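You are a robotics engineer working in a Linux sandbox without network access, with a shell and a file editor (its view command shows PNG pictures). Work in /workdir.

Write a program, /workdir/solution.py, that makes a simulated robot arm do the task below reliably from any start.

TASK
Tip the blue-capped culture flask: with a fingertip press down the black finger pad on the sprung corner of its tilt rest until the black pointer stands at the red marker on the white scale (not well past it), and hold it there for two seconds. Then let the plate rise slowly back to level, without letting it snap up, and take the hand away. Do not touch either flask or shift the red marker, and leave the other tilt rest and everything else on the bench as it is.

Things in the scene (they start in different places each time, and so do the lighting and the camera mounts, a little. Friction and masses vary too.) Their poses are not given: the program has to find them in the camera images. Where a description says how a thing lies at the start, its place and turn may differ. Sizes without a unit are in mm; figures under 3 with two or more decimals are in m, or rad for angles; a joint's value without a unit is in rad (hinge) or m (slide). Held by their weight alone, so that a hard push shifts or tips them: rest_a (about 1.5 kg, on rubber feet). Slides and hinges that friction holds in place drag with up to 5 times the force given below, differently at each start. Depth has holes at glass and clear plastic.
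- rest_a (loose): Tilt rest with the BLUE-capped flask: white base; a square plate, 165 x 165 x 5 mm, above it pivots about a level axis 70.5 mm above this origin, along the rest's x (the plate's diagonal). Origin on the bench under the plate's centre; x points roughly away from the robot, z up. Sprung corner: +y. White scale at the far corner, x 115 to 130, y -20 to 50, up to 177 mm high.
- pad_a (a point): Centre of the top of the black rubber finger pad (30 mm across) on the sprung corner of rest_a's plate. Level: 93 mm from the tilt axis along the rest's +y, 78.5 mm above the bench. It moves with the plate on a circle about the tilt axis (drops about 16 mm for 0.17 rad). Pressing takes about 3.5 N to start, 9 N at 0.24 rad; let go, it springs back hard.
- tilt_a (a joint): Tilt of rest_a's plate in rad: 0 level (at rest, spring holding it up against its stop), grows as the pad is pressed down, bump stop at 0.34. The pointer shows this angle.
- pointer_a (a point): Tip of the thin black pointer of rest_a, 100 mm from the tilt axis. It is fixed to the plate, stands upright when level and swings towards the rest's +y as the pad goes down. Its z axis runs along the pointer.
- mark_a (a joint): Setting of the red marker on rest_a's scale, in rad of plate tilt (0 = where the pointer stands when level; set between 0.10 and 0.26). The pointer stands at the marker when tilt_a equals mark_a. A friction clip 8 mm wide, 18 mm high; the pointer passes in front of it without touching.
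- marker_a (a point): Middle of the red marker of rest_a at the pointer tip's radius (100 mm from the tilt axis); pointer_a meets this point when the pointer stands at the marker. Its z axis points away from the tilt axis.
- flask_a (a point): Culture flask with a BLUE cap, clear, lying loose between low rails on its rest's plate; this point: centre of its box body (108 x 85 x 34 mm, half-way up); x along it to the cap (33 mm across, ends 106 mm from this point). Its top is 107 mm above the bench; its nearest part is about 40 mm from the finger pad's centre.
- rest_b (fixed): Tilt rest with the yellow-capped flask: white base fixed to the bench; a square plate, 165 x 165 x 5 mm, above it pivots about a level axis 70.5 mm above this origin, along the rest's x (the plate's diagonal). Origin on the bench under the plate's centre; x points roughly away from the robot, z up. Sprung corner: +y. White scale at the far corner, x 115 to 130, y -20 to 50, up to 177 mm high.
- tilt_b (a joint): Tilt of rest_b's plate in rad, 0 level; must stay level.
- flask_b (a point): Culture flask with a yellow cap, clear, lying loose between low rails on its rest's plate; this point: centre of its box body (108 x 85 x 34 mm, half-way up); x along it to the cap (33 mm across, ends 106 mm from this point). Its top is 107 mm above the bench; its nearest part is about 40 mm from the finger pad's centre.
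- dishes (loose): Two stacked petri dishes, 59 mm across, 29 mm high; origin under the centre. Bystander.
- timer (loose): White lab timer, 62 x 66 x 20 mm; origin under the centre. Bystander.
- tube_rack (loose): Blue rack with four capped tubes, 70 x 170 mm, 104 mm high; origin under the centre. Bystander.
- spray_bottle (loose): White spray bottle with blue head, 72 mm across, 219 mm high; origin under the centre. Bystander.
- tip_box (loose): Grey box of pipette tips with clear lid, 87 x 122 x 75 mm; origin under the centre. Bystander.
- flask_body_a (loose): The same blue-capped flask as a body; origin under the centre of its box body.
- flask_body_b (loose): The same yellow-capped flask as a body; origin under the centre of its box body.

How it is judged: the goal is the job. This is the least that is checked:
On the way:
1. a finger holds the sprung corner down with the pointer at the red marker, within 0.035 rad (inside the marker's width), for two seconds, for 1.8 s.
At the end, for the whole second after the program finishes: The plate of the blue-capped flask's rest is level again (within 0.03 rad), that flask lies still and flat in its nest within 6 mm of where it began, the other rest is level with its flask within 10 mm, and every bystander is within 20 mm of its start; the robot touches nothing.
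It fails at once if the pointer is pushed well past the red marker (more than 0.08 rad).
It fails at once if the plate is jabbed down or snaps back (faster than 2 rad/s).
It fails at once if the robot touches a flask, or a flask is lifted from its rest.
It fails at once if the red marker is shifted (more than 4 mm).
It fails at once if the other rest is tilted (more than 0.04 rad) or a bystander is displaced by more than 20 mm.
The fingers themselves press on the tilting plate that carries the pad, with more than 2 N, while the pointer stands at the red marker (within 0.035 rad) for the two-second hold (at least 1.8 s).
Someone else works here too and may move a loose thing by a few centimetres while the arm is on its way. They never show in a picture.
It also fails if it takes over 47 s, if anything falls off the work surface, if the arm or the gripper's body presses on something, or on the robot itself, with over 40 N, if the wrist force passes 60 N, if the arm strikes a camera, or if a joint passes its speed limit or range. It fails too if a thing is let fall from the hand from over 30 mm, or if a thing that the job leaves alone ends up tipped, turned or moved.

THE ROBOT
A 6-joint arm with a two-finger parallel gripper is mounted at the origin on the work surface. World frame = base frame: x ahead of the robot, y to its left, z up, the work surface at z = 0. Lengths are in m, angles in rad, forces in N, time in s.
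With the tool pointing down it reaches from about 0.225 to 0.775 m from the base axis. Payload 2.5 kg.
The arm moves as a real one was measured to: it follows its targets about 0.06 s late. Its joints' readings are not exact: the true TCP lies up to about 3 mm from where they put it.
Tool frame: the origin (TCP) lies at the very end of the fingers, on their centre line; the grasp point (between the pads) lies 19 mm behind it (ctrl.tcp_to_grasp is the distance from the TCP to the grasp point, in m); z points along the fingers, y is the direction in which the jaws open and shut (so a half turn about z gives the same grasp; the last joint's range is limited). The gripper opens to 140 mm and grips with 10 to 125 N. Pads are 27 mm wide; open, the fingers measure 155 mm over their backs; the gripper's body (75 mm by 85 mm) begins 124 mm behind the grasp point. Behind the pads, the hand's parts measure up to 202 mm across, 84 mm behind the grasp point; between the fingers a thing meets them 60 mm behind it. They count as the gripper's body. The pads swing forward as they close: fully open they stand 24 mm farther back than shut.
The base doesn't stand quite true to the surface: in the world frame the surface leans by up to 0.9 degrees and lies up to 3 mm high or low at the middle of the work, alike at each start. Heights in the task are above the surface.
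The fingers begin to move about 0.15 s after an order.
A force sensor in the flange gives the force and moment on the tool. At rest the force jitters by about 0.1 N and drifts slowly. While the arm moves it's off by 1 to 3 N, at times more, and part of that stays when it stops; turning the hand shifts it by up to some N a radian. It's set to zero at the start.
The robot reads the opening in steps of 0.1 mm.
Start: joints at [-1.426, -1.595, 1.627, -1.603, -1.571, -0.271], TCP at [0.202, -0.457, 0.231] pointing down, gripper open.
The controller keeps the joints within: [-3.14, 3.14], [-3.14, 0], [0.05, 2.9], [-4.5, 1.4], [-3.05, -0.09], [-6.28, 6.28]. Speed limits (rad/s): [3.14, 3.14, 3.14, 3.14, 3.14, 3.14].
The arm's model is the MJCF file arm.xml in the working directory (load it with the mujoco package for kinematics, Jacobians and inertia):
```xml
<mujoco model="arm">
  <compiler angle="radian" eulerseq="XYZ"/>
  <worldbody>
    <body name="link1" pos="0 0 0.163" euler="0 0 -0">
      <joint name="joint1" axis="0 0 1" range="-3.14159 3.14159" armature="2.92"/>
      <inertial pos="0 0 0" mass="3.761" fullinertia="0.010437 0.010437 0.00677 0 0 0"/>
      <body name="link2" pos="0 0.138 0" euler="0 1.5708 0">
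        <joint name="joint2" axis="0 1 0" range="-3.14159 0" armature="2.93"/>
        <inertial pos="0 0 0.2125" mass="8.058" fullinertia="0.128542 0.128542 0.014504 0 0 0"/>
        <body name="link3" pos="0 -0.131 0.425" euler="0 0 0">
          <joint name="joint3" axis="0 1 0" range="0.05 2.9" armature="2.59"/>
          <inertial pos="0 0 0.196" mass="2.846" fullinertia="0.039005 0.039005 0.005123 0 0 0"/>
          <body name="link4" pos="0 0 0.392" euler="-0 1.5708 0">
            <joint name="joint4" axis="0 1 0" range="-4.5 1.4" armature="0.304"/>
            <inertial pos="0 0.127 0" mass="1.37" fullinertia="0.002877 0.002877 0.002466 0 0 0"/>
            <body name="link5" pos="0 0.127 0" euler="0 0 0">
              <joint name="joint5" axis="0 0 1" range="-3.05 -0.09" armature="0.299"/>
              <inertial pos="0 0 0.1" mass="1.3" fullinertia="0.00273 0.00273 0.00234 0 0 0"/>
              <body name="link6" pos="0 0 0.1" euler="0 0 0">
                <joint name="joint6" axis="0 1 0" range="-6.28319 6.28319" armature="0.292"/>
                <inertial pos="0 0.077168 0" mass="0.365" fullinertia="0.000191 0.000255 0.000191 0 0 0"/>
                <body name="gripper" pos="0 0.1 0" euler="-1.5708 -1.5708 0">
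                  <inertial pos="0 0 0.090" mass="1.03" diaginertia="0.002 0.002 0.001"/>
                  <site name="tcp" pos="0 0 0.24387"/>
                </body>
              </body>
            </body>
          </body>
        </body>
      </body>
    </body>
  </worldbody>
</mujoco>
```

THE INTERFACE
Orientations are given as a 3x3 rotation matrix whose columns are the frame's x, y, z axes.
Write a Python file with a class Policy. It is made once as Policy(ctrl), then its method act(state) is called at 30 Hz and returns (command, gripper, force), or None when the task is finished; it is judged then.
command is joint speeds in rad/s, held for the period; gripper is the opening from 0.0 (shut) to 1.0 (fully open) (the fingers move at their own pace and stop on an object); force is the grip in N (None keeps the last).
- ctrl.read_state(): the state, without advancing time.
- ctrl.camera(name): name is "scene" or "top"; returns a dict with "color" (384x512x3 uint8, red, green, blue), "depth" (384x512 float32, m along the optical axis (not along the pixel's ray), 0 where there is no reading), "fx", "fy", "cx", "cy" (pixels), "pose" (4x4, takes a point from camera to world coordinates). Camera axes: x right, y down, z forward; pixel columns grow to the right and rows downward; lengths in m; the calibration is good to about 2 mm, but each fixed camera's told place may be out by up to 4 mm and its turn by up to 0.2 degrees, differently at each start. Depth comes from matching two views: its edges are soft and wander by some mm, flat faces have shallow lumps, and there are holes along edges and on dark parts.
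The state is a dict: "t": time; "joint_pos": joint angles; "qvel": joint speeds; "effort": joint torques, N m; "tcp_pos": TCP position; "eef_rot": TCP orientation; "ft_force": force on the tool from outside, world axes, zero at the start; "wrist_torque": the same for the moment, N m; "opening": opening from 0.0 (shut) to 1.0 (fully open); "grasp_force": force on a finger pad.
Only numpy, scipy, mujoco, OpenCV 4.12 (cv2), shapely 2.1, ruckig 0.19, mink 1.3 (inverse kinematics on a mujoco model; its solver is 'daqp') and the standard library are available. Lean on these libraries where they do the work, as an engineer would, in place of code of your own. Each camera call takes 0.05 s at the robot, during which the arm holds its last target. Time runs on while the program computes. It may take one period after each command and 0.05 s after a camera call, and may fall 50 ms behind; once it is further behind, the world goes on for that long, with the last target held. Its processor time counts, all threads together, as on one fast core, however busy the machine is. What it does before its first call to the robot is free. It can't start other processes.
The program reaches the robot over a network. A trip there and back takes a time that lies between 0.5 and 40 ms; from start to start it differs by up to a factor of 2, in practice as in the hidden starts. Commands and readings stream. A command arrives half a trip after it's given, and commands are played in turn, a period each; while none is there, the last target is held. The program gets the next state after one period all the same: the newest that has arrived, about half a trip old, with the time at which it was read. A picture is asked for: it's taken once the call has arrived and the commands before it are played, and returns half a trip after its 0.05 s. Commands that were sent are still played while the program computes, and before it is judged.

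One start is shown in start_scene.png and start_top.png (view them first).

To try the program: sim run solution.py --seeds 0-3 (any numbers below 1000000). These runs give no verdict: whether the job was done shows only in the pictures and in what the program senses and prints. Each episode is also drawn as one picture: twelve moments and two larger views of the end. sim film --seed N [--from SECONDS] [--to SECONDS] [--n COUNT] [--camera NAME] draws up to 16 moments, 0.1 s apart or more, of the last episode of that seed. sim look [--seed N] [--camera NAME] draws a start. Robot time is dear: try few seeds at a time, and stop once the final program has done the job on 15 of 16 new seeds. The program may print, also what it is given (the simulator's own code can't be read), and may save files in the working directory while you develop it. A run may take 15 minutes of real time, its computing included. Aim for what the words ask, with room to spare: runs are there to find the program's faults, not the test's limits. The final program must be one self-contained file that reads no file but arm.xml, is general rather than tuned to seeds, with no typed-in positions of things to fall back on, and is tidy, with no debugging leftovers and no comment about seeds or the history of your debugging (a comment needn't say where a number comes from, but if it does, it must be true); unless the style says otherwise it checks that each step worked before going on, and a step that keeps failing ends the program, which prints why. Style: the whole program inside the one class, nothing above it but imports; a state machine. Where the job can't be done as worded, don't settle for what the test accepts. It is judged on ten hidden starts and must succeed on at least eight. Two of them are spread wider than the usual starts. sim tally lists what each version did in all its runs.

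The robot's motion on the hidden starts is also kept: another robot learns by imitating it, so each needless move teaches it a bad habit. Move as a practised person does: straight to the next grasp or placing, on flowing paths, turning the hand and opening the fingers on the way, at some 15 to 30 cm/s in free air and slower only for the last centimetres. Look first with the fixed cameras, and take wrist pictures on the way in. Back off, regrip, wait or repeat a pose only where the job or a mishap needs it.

View /workdir/start_scene.png

View /workdir/start_top.png

```bash
cd /workdir; ls -la; cat arm.xml; sim --help; sim run --help; sim look --help; sim film --help; nproc
```

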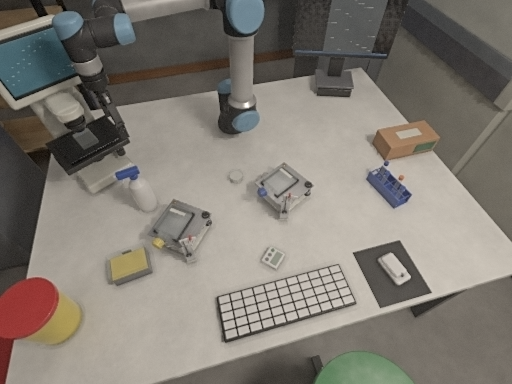

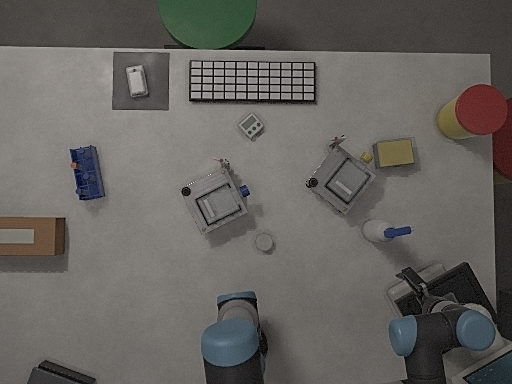

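```text
total 552
drwxr-xr-x  3 agent agent   4096 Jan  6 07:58 .
drwxr-xr-x 23 root  root    4096 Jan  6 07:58 ..
-rw-r--r--  1 agent agent   1910 Jan  1  1970 arm.xml
drwxr-xr-x  2 agent agent   4096 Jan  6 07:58 pics
-rw-r--r--  1 agent agent 265861 Jan  1  1970 start_scene.png
-rw-r--r--  1 agent agent 278764 Jan  1  1970 start_top.png
<mujoco model="arm">
  <compiler angle="radian" eulerseq="XYZ"/>
  <worldbody>
    <body name="link1" pos="0 0 0.163" euler="0 0 -0">
      <joint name="joint1" axis="0 0 1" range="-3.14159 3.14159" armature="2.92"/>
      <inertial pos="0 0 0" mass="3.761" fullinertia="0.010437 0.010437 0.00677 0 0 0"/>
      <body name="link2" pos="0 0.138 0" euler="0 1.5708 0">
        <joint name="joint2" axis="0 1 0" range="-3.14159 0" armature="2.93"/>
        <inertial pos="0 0 0.2125" mass="8.058" fullinertia="0.128542 0.128542 0.014504 0 0 0"/>
        <body name="link3" pos="0 -0.131 0.425" euler="0 0 0">
          <joint name="joint3" axis="0 1 0" range="0.05 2.9" armature="2.59"/>
          <inertial pos="0 0 0.196" mass="2.846" fullinertia="0.039005 0.039005 0.005123 0 0 0"/>
          <body name="link4" pos="0 0 0.392" euler="-0 1.5708 0">
            <joint name="joint4" axis="0 1 0" range="-4.5 1.4" armature="0.304"/>
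            <inertial pos="0 0.127 0" mass="1.37" fullinertia="0.002877 0.002877 0.002466 0 0 0"/>
            <body name="link5" pos="0 0.127 0" euler="0 0 0">
              <joint name="joint5" axis="0 0 1" range="-3.05 -0.09" armature="0.299"/>
              <inertial pos="0 0 0.1" mass="1.3" fullinertia="0.00273 0.00273 0.00234 0 0 0"/>
              <body name="link6" pos="0 0 0.1" euler="0 0 0">
                <joint name="joint6" axis="0 1 0" range="-6.28319 6.28319" armature="0.292"/>
                <inertial pos="0 0.077168 0" mass="0.365" fullinertia="0.000191 0.000255 0.000191 0 0 0"/>
                <body name="gripper" pos="0 0.1 0" euler="-1.5708 -1.5708 0">
                  <inertial pos="0 0 0.090" mass="1.03" diaginertia="0.002 0.002 0.001"/>
                  <site name="tcp" pos="0 0 0.24387"/>
                </body>
              </body>
            </body>
          </body>
        </body>
      </body>
    </body>
  </worldbody>
</mujoco>usage: sim [-h] {run,look,film,tally} ...

positional arguments:
  {run,look,film,tally}

options:
  -h, --help            show this help message and exit
usage: sim run [-h] [--seeds SEEDS] [--film] program

positional arguments:
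  program

options:
  -h, --help     show this help message and exit
  --seeds SEEDS
  --film
usage: sim look [-h] [--seed SEED] [--camera CAMERA]

options:
  -h, --help       show this help message and exit
  --seed SEED
  --camera CAMERA
usage: sim film [-h] [--seed SEED] [--from START] [--to STOP] [--n N]
                [--camera CAMERA]

options:
  -h, --help       show this help message and exit
  --seed SEED
  --from START
  --to STOP
  --n N
  --camera CAMERA
4
```

```bash
cd /workdir; mkdir -p data; cat > grab.py <<'E'
import numpy as np, pickle, time, os
class Policy:
    def __init__(s, ctrl):
        s.c=ctrl
    def act(s, st):
        d={'state':st}
        for n in ('scene','top'):
            d[n]=[s.c.camera(n) for _ in range(4)]
        k=len(os.listdir('data'))
        pickle.dump(d,open('data/g%03d.pkl'%k,'wb'))
        print(k,st['t'], s.c.read_state()['t'])
        if k==0:
            print(st); print([a for a in dir(s.c) if a[0]!='_'])
            for n in ('scene','top'): print({a:b for a,b in d[n][0].items() if a not in('color','depth')})
        return None
E
time sim run grab.py --seeds 0-7; ls data pics; sim look --seed 1; python -c "import matplotlib; print(matplotlib.__version__)"
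```

```text
seed 0: ran (1.72 s)
  peaks (forces smoothed over 0.04 s; joint_speed as a share of its limit): {'wrist_N': 0.03, 'joint_speed': 0.0}
  printed:
    0 0.0 0.4167
    {'t': 0.0, 'joint_pos': array([-1.426308, -1.5945  ,  1.627212, -1.6035  , -1.5708  , -0.27132 ]), 'qvel': array([ 0.00111776, -0.00040769, -0.00189304, -0.00090982, -0.0015296 ,
           -0.00031024]), 'effort': array([-1.40009149e-01, -2.21569207e+01, -2.37397089e+01, -2.68988603e+00,
           -9.88837361e-03,  9.64717004e-03]), 'tcp_pos': array([ 0.2019626 , -0.45740074,  0.23119296]), 'eef_rot': array([[ 4.03929512e-01, -9.14790112e-01, -4.83387202e-06],
           [-9.14790112e-01, -4.03929512e-01,  7.71113677e-06],
           [-9.00661524e-06,  1.30722262e-06, -1.00000000e+00]]), 'ft_force': array([0., 0., 0.]), 'wrist_torque': array([-5.29362701e-05, -7.44830232e-04,  4.50555553e-04]), 'grasp_force': 0.0, 'opening': 1.0005}
    ['Unreachable', 'camera', 'read_state', 'tcp_to_grasp']
    {'fx': 296.0921632089643, 'fy': 296.0921632089643, 'cx': 257.2896475789299, 'cy': 189.7168255861031, 'pose': array([[ 0.31401232,  0.78098681, -0.53986652,  1.11465902],
           [ 0.94934017, -0.25096013,  0.18913555, -0.2012224 ],
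           [ 0.0122274 , -0.57190787, -0.82022673,  1.01556351],
           [ 0.        ,  0.        ,  0.        ,  1.        ]])}
    {'fx': 454.72679082573757, 'fy': 454.72679082573757, 'cx': 249.5330022884172, 'cy': 187.45774338878584, 'pose': array([[-0.00594087, -0.99803468,  0.06238181,  0.44616449],
           [-0.99994643,  0.00645788,  0.00808937, -0.0194413 ],
           [-0.00847633, -0.06233041, -0.99801958,  1.51252517],
           [ 0.        ,  0.        ,  0.        ,  1.        ]])}
seed 1: ran (1.72 s)
  peaks (forces smoothed over 0.04 s; joint_speed as a share of its limit): {'wrist_N': 0.03, 'joint_speed': 0.0}
  printed:
    2 0.0 0.4167
seed 2: ran (1.72 s)
  peaks (forces smoothed over 0.04 s; joint_speed as a share of its limit): {'wrist_N': 0.03, 'joint_speed': 0.0}
  printed:
    3 0.0 0.425
seed 3: ran (1.72 s)
  peaks (forces smoothed over 0.04 s; joint_speed as a share of its limit): {'wrist_N': 0.03, 'joint_speed': 0.0}
  printed:
    1 0.0 0.4167
seed 4: ran (1.72 s)
  peaks (forces smoothed over 0.04 s; joint_speed as a share of its limit): {'wrist_N': 0.03, 'joint_speed': 0.0}
  printed:
    4 0.0 0.425
seed 5: ran (1.72 s)
  peaks (forces smoothed over 0.04 s; joint_speed as a share of its limit): {'wrist_N': 0.03, 'joint_speed': 0.0}
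  printed:
    7 0.0 0.425
seed 6: ran (1.72 s)
  peaks (forces smoothed over 0.04 s; joint_speed as a share of its limit): {'wrist_N': 0.03, 'joint_speed': 0.0}
  printed:
    5 0.0 0.4167
seed 7: ran (1.72 s)
  peaks (forces smoothed over 0.04 s; joint_speed as a share of its limit): {'wrist_N': 0.03, 'joint_speed': 0.0}
  printed:
    6 0.0 0.4167
8 run
data:
g000.pkl
g001.pkl
g002.pkl
g003.pkl
g004.pkl
g005.pkl
g006.pkl
g007.pkl

pics:
picture: /workdir/pics/look_1.png

real	0m10.667s
user	0m0.014s
sys	0m0.015s
Traceback (most recent call last):
  File "<string>", line 1, in <module>
    import matplotlib; print(matplotlib.__version__)
    ^^^^^^^^^^^^^^^^^
ModuleNotFoundError: No module named 'matplotlib'
```

```bash
cd /workdir; mkdir -p d; i=0; for k in 0 2 3 1 4 7 5 6; do mv data/g00$k.pkl d/s$i.pkl; i=$((i+1)); done
cat > v.py <<'E'
import pickle,numpy as np,cv2
rows=[]
for n in ('top','scene'):
  ims=[]
  for i in range(8):
    d=pickle.load(open(f'd/s{i}.pkl','rb'))
    ims.append(d[n][0]['color'][...,::-1])
    print(n,d[n][0]['pose'][:3,3],d[n][0]['fx'], np.std([c['color'].astype(float) for c in d[n]],0,ddof=1).mean(), np.median(np.std([c['depth'] for c in d[n]],0,ddof=1)))
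  cv2.imwrite(f'pics/all_{n}.png',np.vstack([np.hstack(ims[j:j+3]+[ims[0]*0]*(3-len(ims[j:j+3]))) for j in (0,3,6)]))
E
python v.py; file pics/*
```

View /workdir/pics/all_top.png

View /workdir/pics/all_scene.png

View /workdir/pics/look_1.png

```text
top [ 0.44616449 -0.0194413   1.51252517] 454.72679082573757 2.2262346476305175 0.0034244987
top [ 0.43028754 -0.01017835  1.53594986] 454.72679082573757 2.3298409554889967 0.0035738412
top [0.43981001 0.00720492 1.54075216] 454.72679082573757 2.2879447811741582 0.0035740542
top [ 0.45412207 -0.00890842  1.53967241] 454.72679082573757 2.2344171050806576 0.0035271994
top [ 0.4324291  -0.02223431  1.53776838] 454.72679082573757 2.262211403068619 0.003599948
top [0.44099986 0.0018189  1.5260936 ] 454.72679082573757 2.306295989463473 0.0034928
top [ 0.46875992 -0.02463939  1.52668216] 454.72679082573757 2.2897544436385298 0.003516829
top [ 0.42985182 -0.01779676  1.51811409] 454.72679082573757 2.1930131629232092 0.0034750816
scene [ 1.11465902 -0.2012224   1.01556351] 296.0921632089643 1.490283011382655 0.0025661103
scene [ 1.11692912 -0.22512309  0.98041536] 296.0921632089643 1.5756152503189957 0.0025350791
scene [ 1.1339846  -0.19515702  1.00241838] 296.0921632089643 1.5050858989446982 0.0026255937
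scene [ 1.13316003 -0.21245631  1.00429659] 296.0921632089643 1.3476435287219486 0.0025865706
scene [ 1.13003968 -0.18684379  1.00292669] 296.0921632089643 1.4430933384342899 0.0025404184
scene [ 1.12012199 -0.21529004  1.00362449] 296.0921632089643 1.5285000425434694 0.0025720717
scene [ 1.11611847 -0.21036729  1.00876241] 296.0921632089643 1.3662702054356837 0.0025784802
scene [ 1.10745119 -0.21795433  0.97878408] 296.0921632089643 1.3774073652140477 0.0024741613
bash: file: command not found
```

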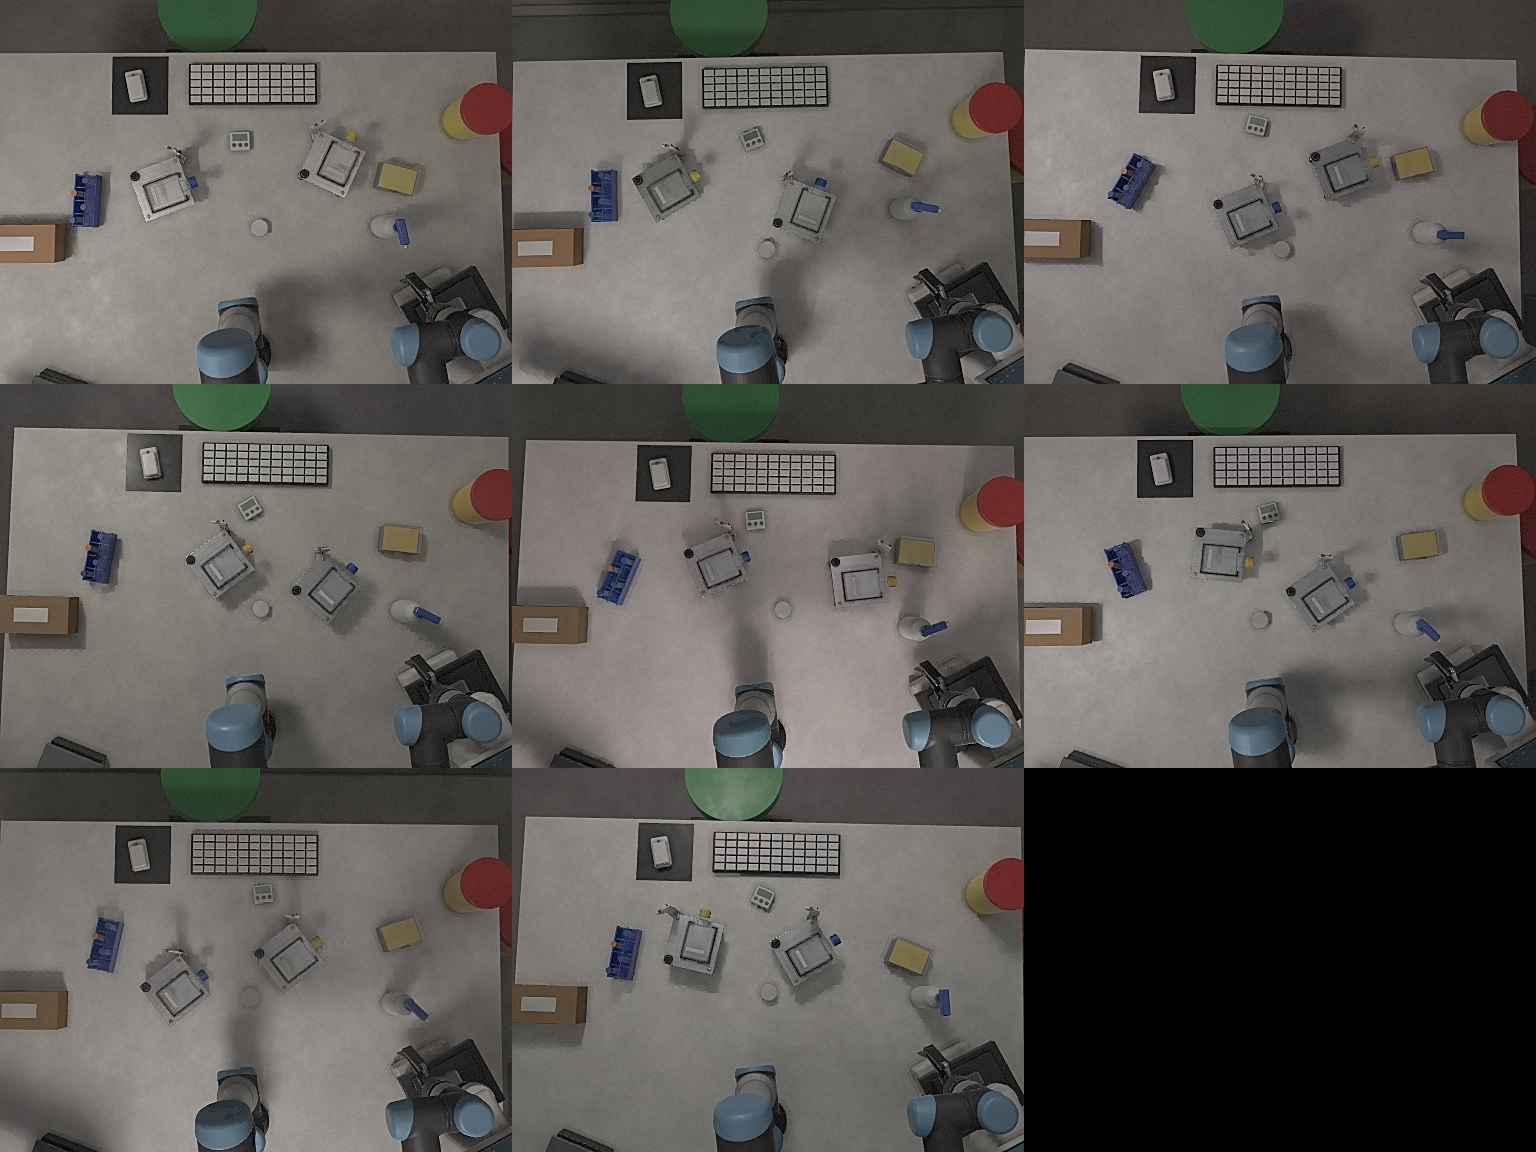

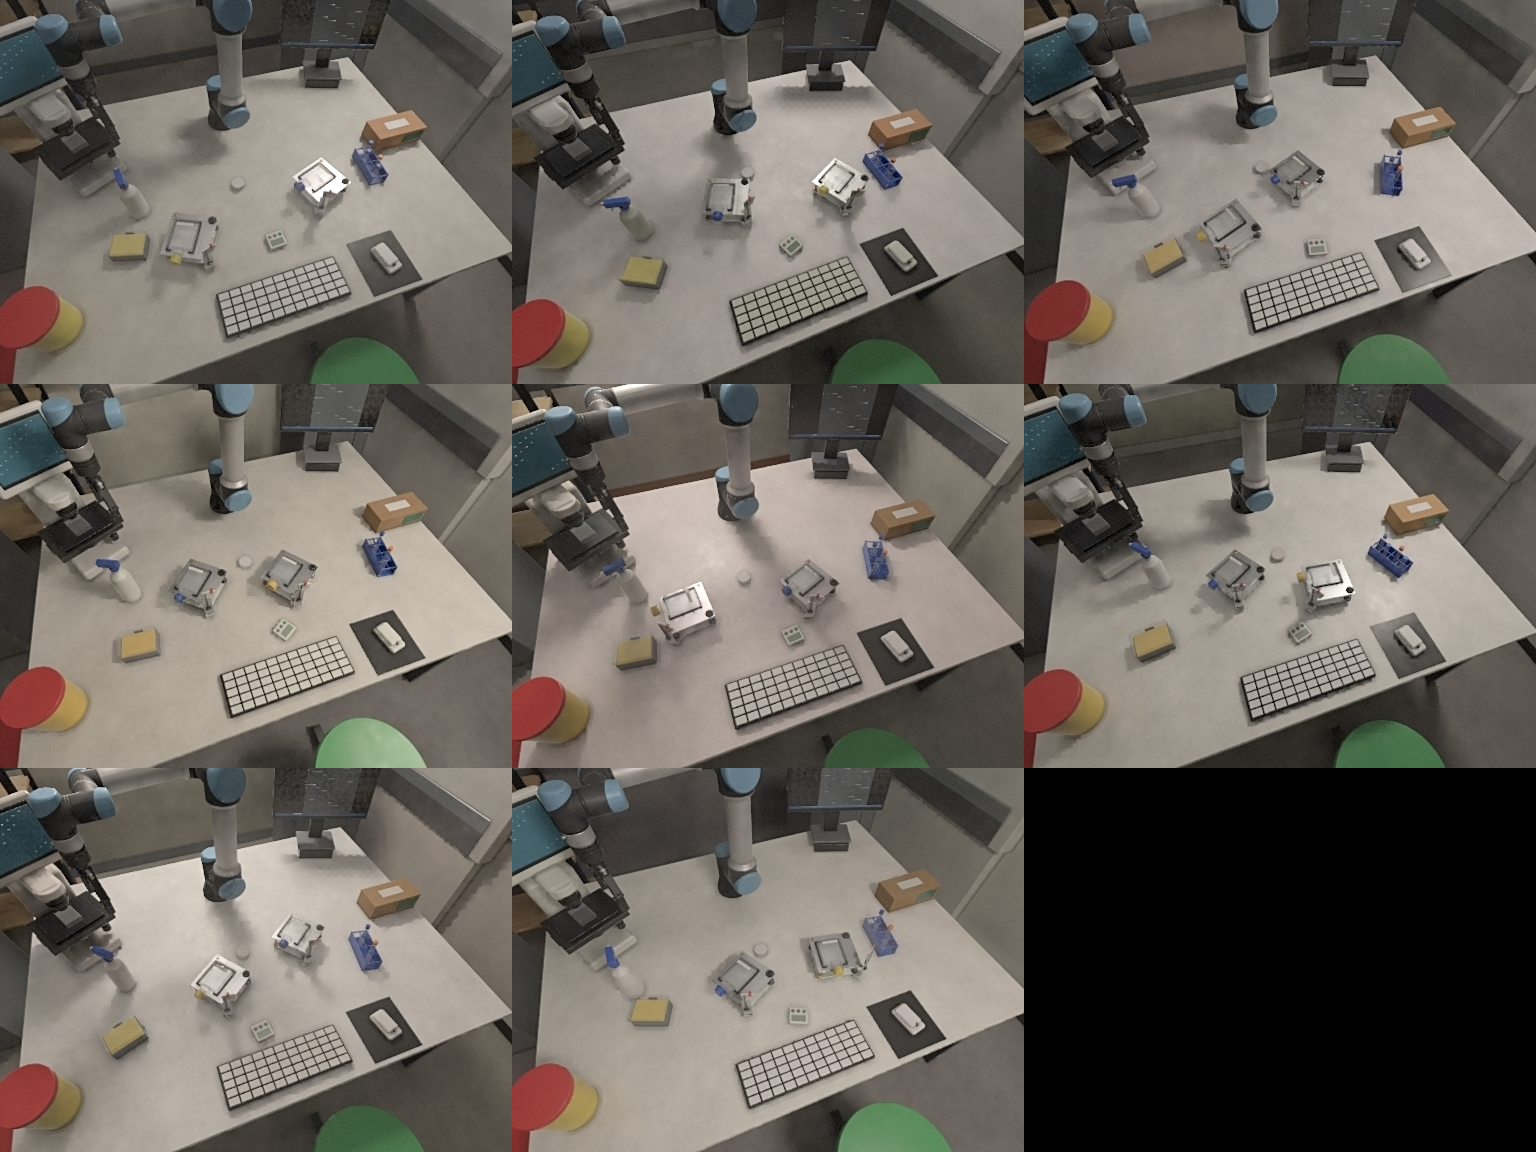

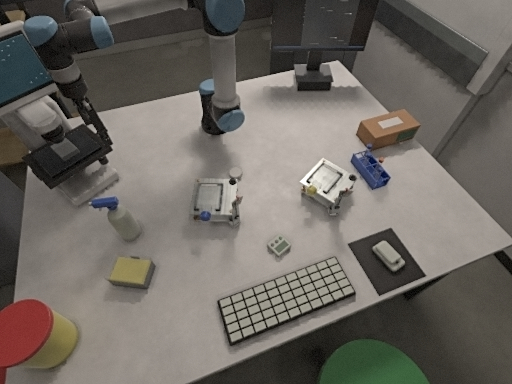

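```bash
cd /workdir; cat > v.py <<'E'
import pickle,numpy as np,cv2
P={'top':[(165,185),(805-512,208),(1248-1024,212),(325,590-384),(715-512,562-384),(1320-1024,595-384),(175,988-768),(805-512,950-768)],
'scene':[(322,185),(728-512,200),(1297-1024,180),(200,585-384),(810-512,587-384),(1237-1024,578-384),(298,938-768),(745-512,983-768)]}
for n in P:
  ims=[]
  for i in range(8):
    d=pickle.load(open(f'd/s{i}.pkl','rb'))
    im=np.mean([c['color'] for c in d[n]],0)[...,::-1]
    u,v=P[n][i]; r=45 if n=='top' else 36
    ims.append(cv2.resize(np.clip(im[v-r:v+r,u-r:u+r]*1.3,0,255).astype('uint8'),(540,540),interpolation=cv2.INTER_CUBIC))
  cv2.imwrite(f'pics/z_{n}.png',np.vstack([np.hstack(ims[j:j+3]+[ims[0]*0]*(3-len(ims[j:j+3]))) for j in (0,3,6)]))
E
python v.py
```

View /workdir/pics/z_top.png

View /workdir/pics/z_scene.png

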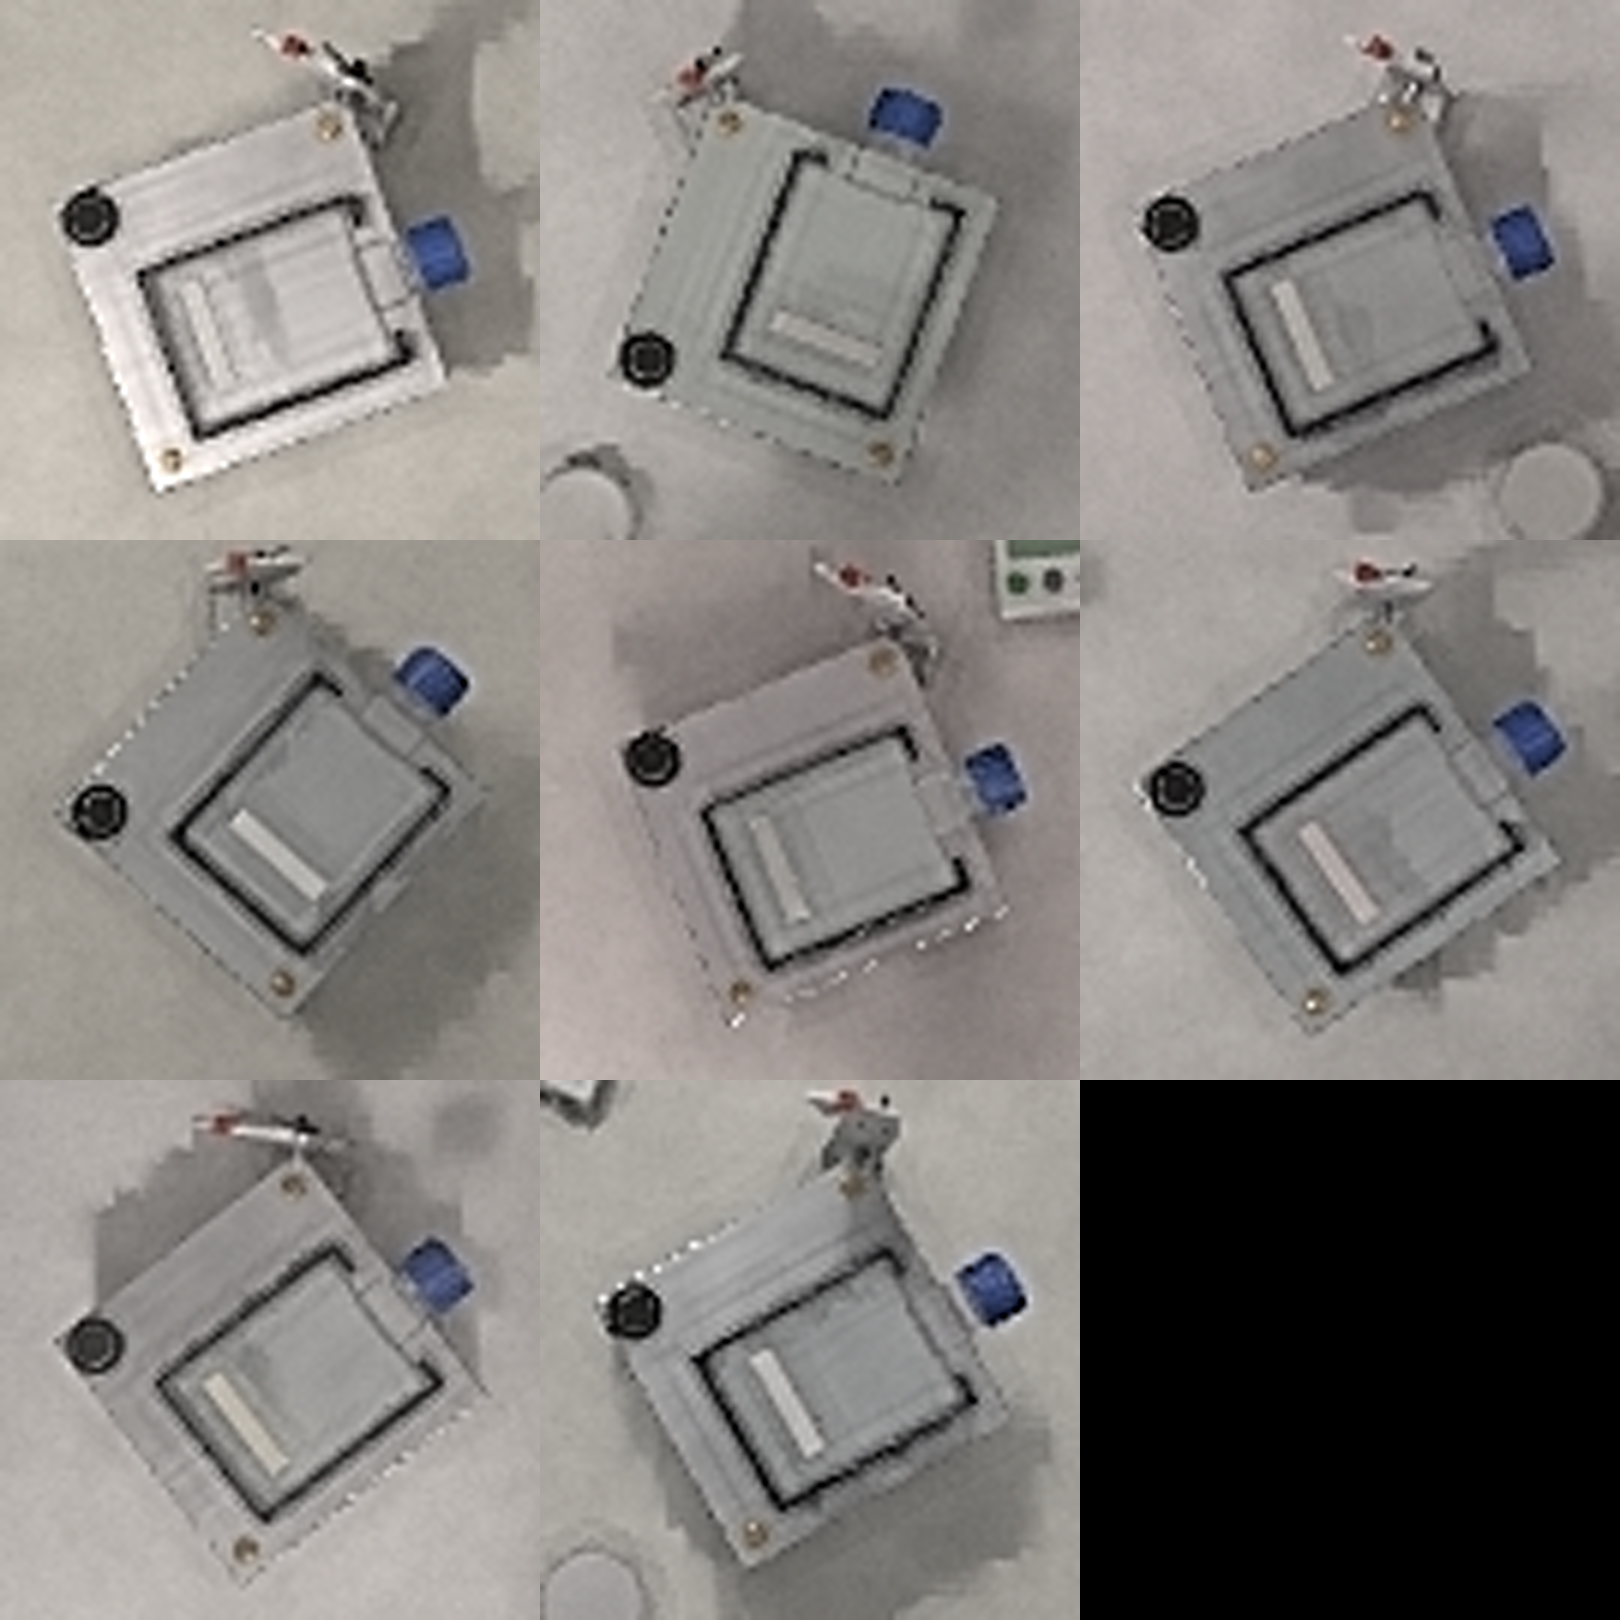

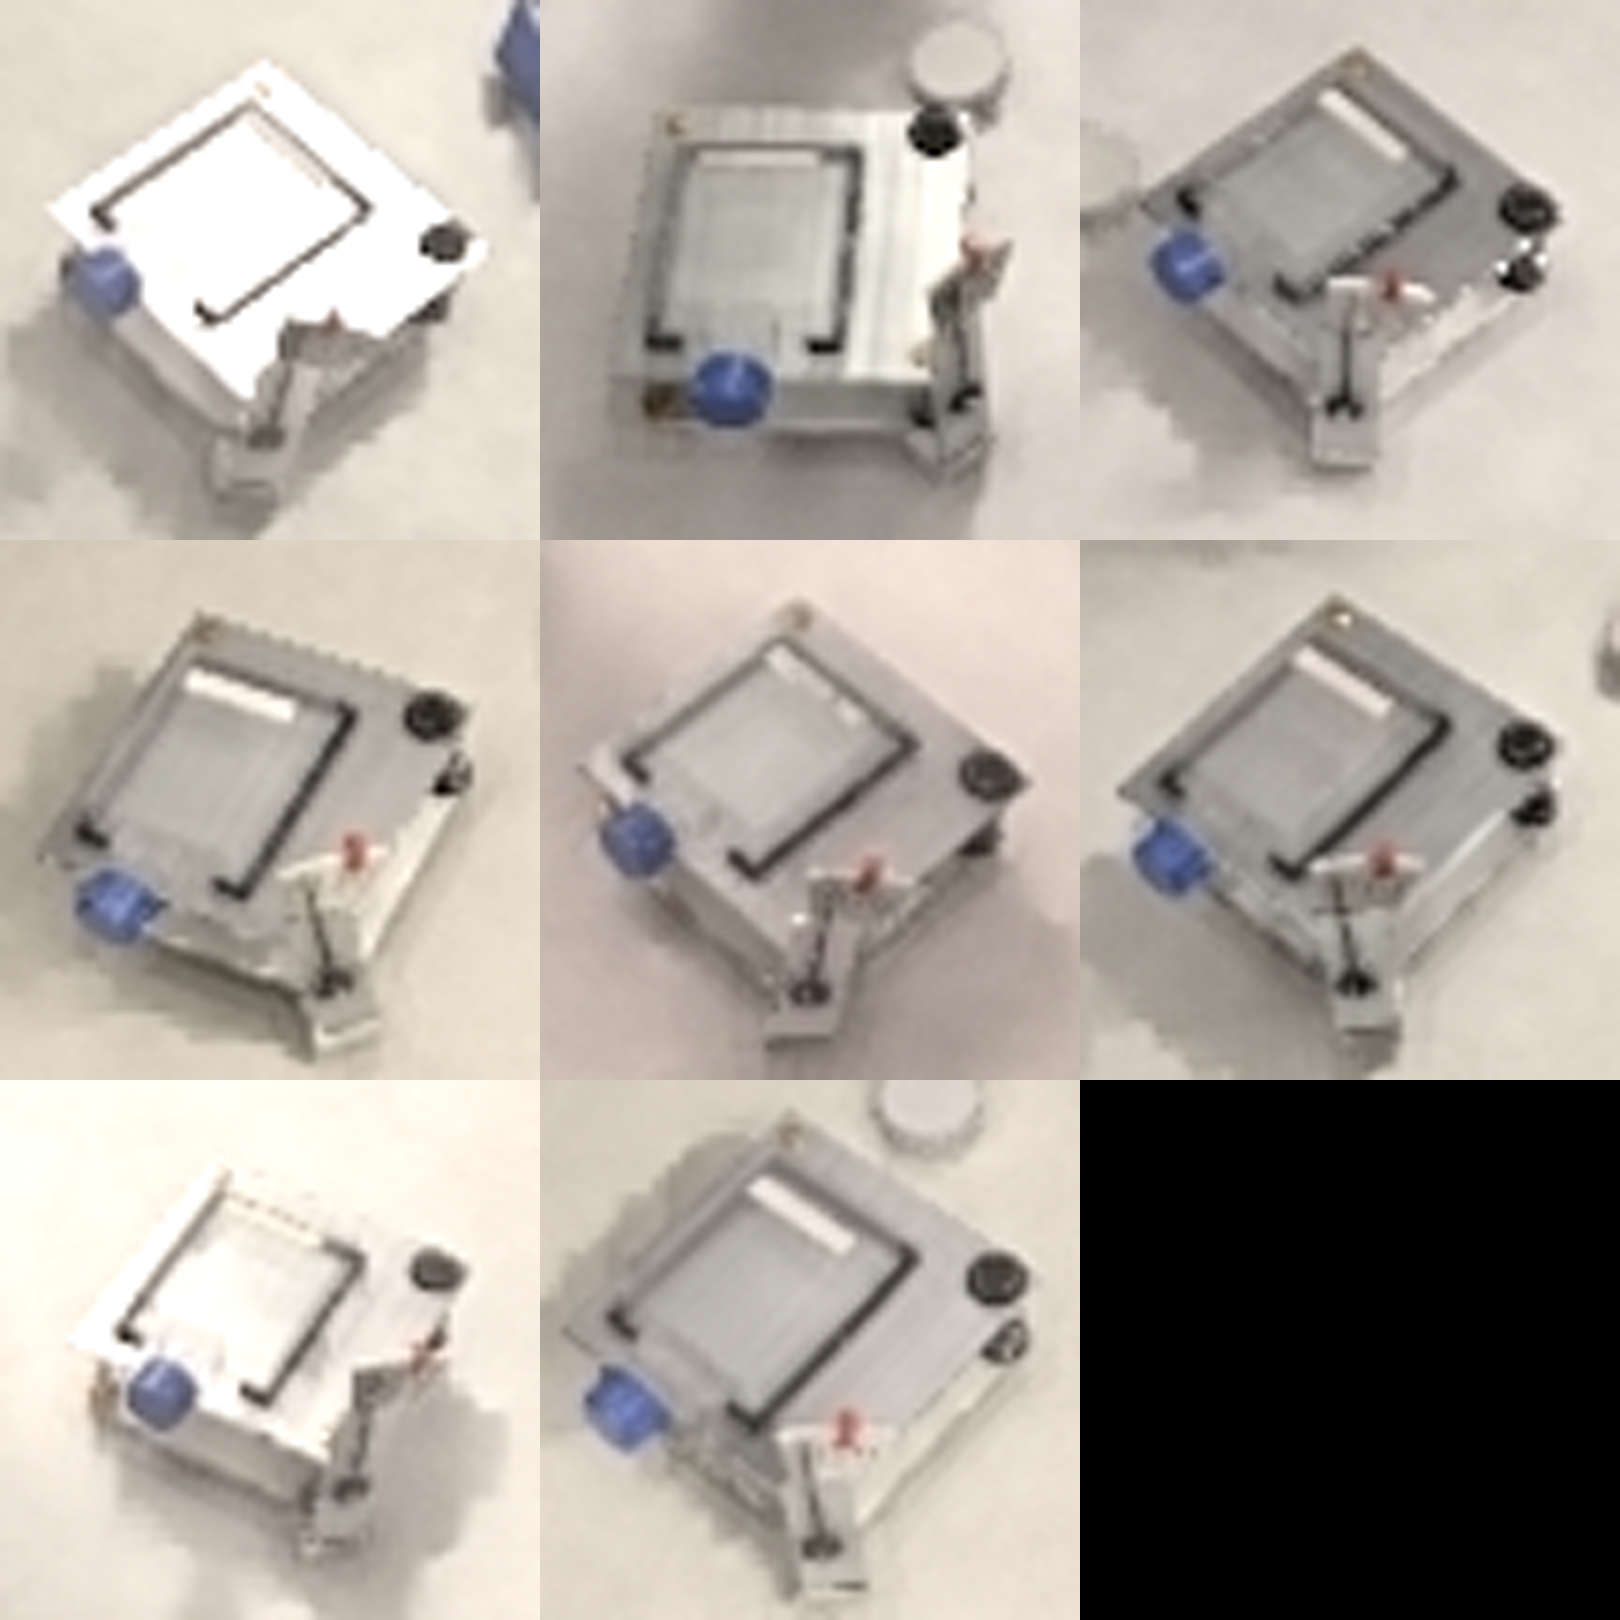

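```bash
cd /workdir; cat > lib.py <<'E'
import pickle,numpy as np,cv2
from scipy.optimize import least_squares
from scipy.ndimage import map_coordinates
def load(i):
    d=pickle.load(open(f'd/s{i}.pkl','rb')); o={}
    for n in('top','scene'):
        c=dict(d[n][0]); c['color']=np.mean([k['color'] for k in d[n]],0).astype('f4'); o[n]=c
    return o
def cloud(c):
    v,u=np.mgrid[:384,:512]; z=c['depth']
    p=np.stack([(u-c['cx'])/c['fx']*z,(v-c['cy'])/c['fy']*z,z],-1)
    return p@c['pose'][:3,:3].T+c['pose'][:3,3]
def plane(c):
    p=cloud(c)[c['depth']>0]
    p=p[(p[:,0]>.1)&(p[:,0]<.75)&(abs(p[:,1])<.5)&(abs(p[:,2])<.04)]
    A=np.c_[p[:,0]-.45,p[:,1],np.ones(len(p))]; k=np.array([0,0,np.median(p[:,2])])
    for t in(.02,.012,.008,.008):
        m=abs(A@k-p[:,2])<t; k=np.linalg.lstsq(A[m],p[m,2],rcond=None)[0]
    return k,np.std((A@k-p[:,2])[m])
def proj(c,P):
    q=(P-c['pose'][:3,3])@c['pose'][:3,:3]
    return np.stack([q[...,0]/q[...,2]*c['fx']+c['cx'],q[...,1]/q[...,2]*c['fy']+c['cy']],-1)
E
python - <<'E'
from lib import *
np.set_printoptions(precision=4,suppress=True)
for i in range(8):
    d=load(i); print(i,*[plane(d[n]) for n in d])
ims=[]
for n in d:
  for i in (0,3):
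    c=load(i)[n];k,_=plane(c);p=cloud(c);h=p[...,2]-(k[0]*(p[...,0]-.45)+k[1]*p[...,1]+k[2])
    a=cv2.applyColorMap(np.clip(128+h*12800,0,255).astype('u1'),cv2.COLORMAP_JET);a[c['depth']==0]=0
    b=cv2.applyColorMap(np.clip(h*1200,0,255).astype('u1'),cv2.COLORMAP_JET);b[c['depth']==0]=0
    ims.append(np.vstack([a,b]))
cv2.imwrite('pics/h.png',np.hstack(ims))
E
```

View /workdir/pics/h.png

```text
0 (array([-0.0003,  0.0106,  0.0035]), np.float64(0.0035135494643046233)) (array([-0.0051,  0.0123,  0.011 ]), np.float64(0.00252492470529018))
1 (array([-0.004 ,  0.0131, -0.0038]), np.float64(0.003573079291133826)) (array([-0.0015,  0.0102, -0.0015]), np.float64(0.0024403694405560217))
2 (array([0.0014, 0.0099, 0.0003]), np.float64(0.003550520733356278)) (array([-0.0026,  0.0131, -0.0057]), np.float64(0.0025457082861343717))
3 (array([-0.0018,  0.0073, -0.0034]), np.float64(0.0035754165274543234)) (array([-0.0004,  0.0094, -0.001 ]), np.float64(0.00250350134841501))
4 (array([-0.0017,  0.0108, -0.0048]), np.float64(0.0035745260819296716)) (array([-0.0051,  0.0098,  0.0069]), np.float64(0.0025278860784139164))
5 (array([-0.0025,  0.0113, -0.0051]), np.float64(0.0035328160768583927)) (array([-0.0033,  0.0076,  0.0014]), np.float64(0.00252353205779995))
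6 (array([-0.0008,  0.0083, -0.0038]), np.float64(0.0035459683436365633)) (array([-0.0008,  0.0122,  0.0004]), np.float64(0.0024953172262564167))
7 (array([ 0.0012,  0.0099, -0.007 ]), np.float64(0.003545617288578486)) (array([-0.0036,  0.0104,  0.0039]), np.float64(0.0024417130231767395))
```

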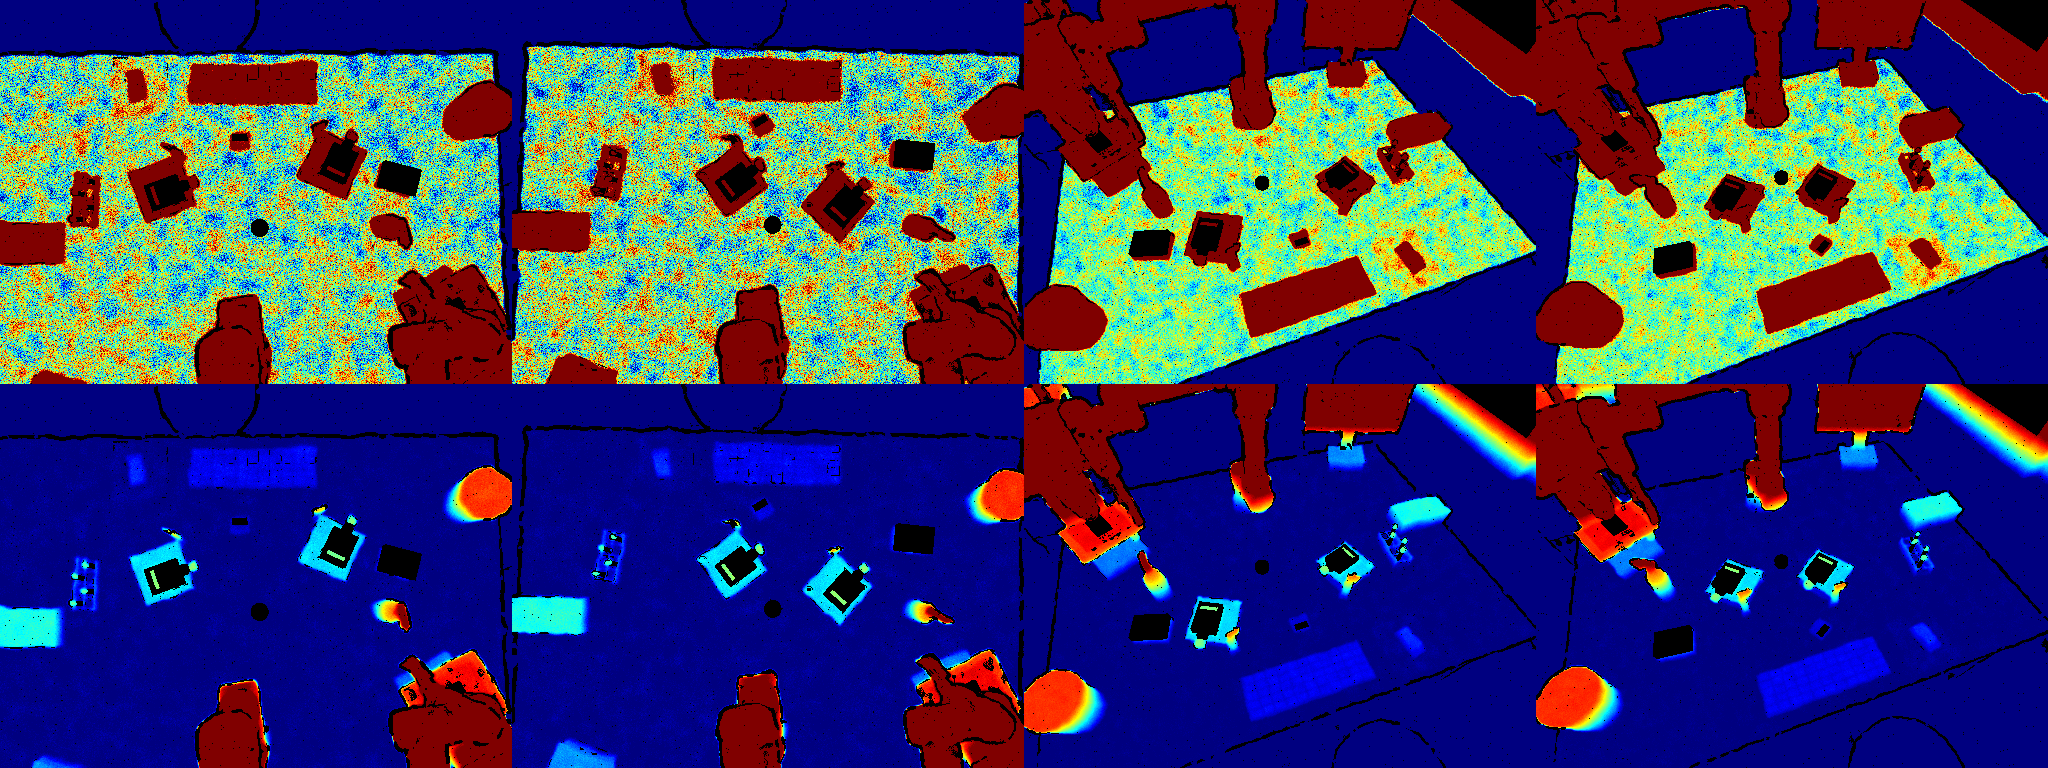

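```bash
cd /workdir; cat >> lib.py <<'E'
def frame(k,x,y,a):
    n=np.array([-k[0],-k[1],1]);n/=np.linalg.norm(n)
    ex=np.array([np.cos(a),np.sin(a),0]);ex-=n*(ex@n);ex/=np.linalg.norm(ex)
    return np.c_[ex,np.cross(n,ex),n],np.array([x,y,k[0]*(x-.45)+k[1]*y])
def samp(c,P,im=None):
    uv=proj(c,P).astype('f4'); im=c['color'] if im is None else im
    return cv2.remap(im,uv[...,0],uv[...,1],cv2.INTER_CUBIC)
def hit(c,k,uv,h):
    r=c['pose'][:3,:3]@[(uv[0]-c['cx'])/c['fx'],(uv[1]-c['cy'])/c['fy'],1];o=c['pose'][:3,3]
    n=np.array([-k[0],-k[1],1]); return o+r*((h-.45*k[0]-n@o)/(n@r))
E
cat > geo.py <<'E'
from lib import *
np.set_printoptions(precision=4,suppress=True)
C=[(165,185),(805-512,208),(1248-1024,212),(325,590-384),(715-512,562-384),(1320-1024,595-384),(175,988-768),(805-512,950-768)]
Z=[[(90,217),(328,127),(173,460)],[(107,358),(190,122),(341,453)],[(91,223),(320,120),(182,457)],[(100,272),(260,82),(282,443)],[(112,219),(342,123),(201,452)],[(95,248),(297,101),(236,461)],[(94,265),(293,105),(246,470)],[(94,231),(311,105),(215,454)]]
poses=[];D=[load(i) for i in range(8)];K=[plane(d['top'])[0] for d in D]
for i in range(8):
    p=[hit(D[i]['top'],K[i],np.array(C[i])-45+(np.array(z)+.5)/6-.5,h) for z,h in zip(Z[i],(.0785,.075,.075))]
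    o=(p[1]+p[2])/2;e=p[1]-p[2];a=np.arctan2(e[1],e[0]);R,t=frame(K[i],o[0],o[1],a)
    print(i,o,a,np.linalg.norm(e),R.T@(p[0]-t));poses.append([o[0],o[1],a])
g=np.arange(-.15,.15,.0005)+.00025;X,Y=np.meshgrid(-g,-g,indexing='ij')
def rect(i,p,h=.075):
    R,t=frame(K[i],*p);im=samp(D[i]['top'],np.stack([X,Y,X*0+h],-1)@R.T+t);return im/np.median(im[200:400,200:400])
def f(im):
    a=im.mean(2);return (a/cv2.GaussianBlur(a,(0,0),20))[(abs(X)+abs(Y)<.112)][::5]
for it in range(3):
    M=np.mean([rect(i,poses[i]) for i in range(8)],0);fm=f(M)
    for i in range(8): poses[i]=poses[i]+(least_squares(lambda d:f(rect(i,poses[i]+(d-1)*[1,1,10]))-fm,np.ones(3),diff_step=3e-4,max_nfev=6).x-1)*[1,1,10]
np.save('d/poses.npy',poses);np.save('d/M.npy',M)
im=cv2.resize(np.clip(M[...,::-1]*150,0,255).astype('u1'),None,fx=2,fy=2)
cv2.imwrite('pics/M.png',im)
# profiles in the flask's axes
u=np.array([1,-1])/2**.5;v=np.array([1,1])/2**.5;G=M.mean(2)
def at(P): return map_coordinates(G,[(.15-P[...,0])/.0005-.5,(.15-P[...,1])/.0005-.5],order=1)
s=np.arange(-.09,.09,.001)
for nm,pr in(('u',at(s[:,None,None]*u+np.linspace(-.04,.0,9)[None,:,None]*v).mean(1)),('u2',at(s[:,None,None]*u+np.array([.018,.02,-.052,-.054])[None,:,None]*v).mean(1)),('v',at(s[:,None,None]*v+np.linspace(-.02,.04,9)[None,:,None]*u).mean(1))):
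    print(nm,[(round(a*1e3),round(float(b),2)) for a,b in zip(s,pr) if b<.8])
E
python geo.py
```

View /workdir/pics/M.png

```text
0 [0.5347 0.2713 0.0778] -0.43064367002070986 0.19321652976333686 [0.0011 0.0942 0.0785]
1 [ 0.4551 -0.1309  0.0733] 0.40225388996984307 0.19399067875956544 [0.0003 0.094  0.0785]
2 [0.4478 0.0838 0.0758] -0.37278904204422353 0.19445357929410786 [-0.0003  0.093   0.0785]
3 [ 0.4672 -0.2241  0.0733] 0.0769171078905465 0.19349468095044176 [-0.0005  0.0925  0.0785]
4 [0.5627 0.1661 0.0766] -0.38277017558660836 0.19308134108330266 [-0.0001  0.0943  0.0785]
5 [ 0.4426 -0.149   0.0733] -0.1889699461177728 0.19413345656610595 [0.0006 0.0939 0.0785]
6 [0.4252 0.2291 0.0769] -0.11073192610328328 0.19471585137801659 [0.0003 0.0939 0.0785]
7 [ 0.5519 -0.1161  0.074 ] -0.24553890085482705 0.19273035742383351 [-0.0001  0.0939  0.0785]
u [(-54, 0.71), (-53, 0.5), (-52, 0.31), (-51, 0.2), (-50, 0.24), (-49, 0.38), (-48, 0.55), (-47, 0.68), (-46, 0.78), (82, 0.78), (83, 0.76), (84, 0.77), (85, 0.79)]
u2 [(-54, 0.75), (-53, 0.55), (-52, 0.35), (-51, 0.24), (-50, 0.25), (-49, 0.37), (-48, 0.53), (-47, 0.67), (-46, 0.78), (62, 0.73), (63, 0.59), (64, 0.41), (65, 0.26), (66, 0.21), (67, 0.27), (68, 0.42), (69, 0.57), (70, 0.67), (71, 0.74), (72, 0.79), (83, 0.77), (84, 0.75), (85, 0.75), (86, 0.76), (87, 0.78), (88, 0.79)]
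v [(-68, 0.75), (-67, 0.68), (-66, 0.56), (-65, 0.39), (-64, 0.26), (-63, 0.22), (-62, 0.31), (-61, 0.48), (-60, 0.66), (25, 0.76), (26, 0.6), (27, 0.41), (28, 0.27), (29, 0.24), (30, 0.34), (31, 0.52), (32, 0.68), (33, 0.79)]
```

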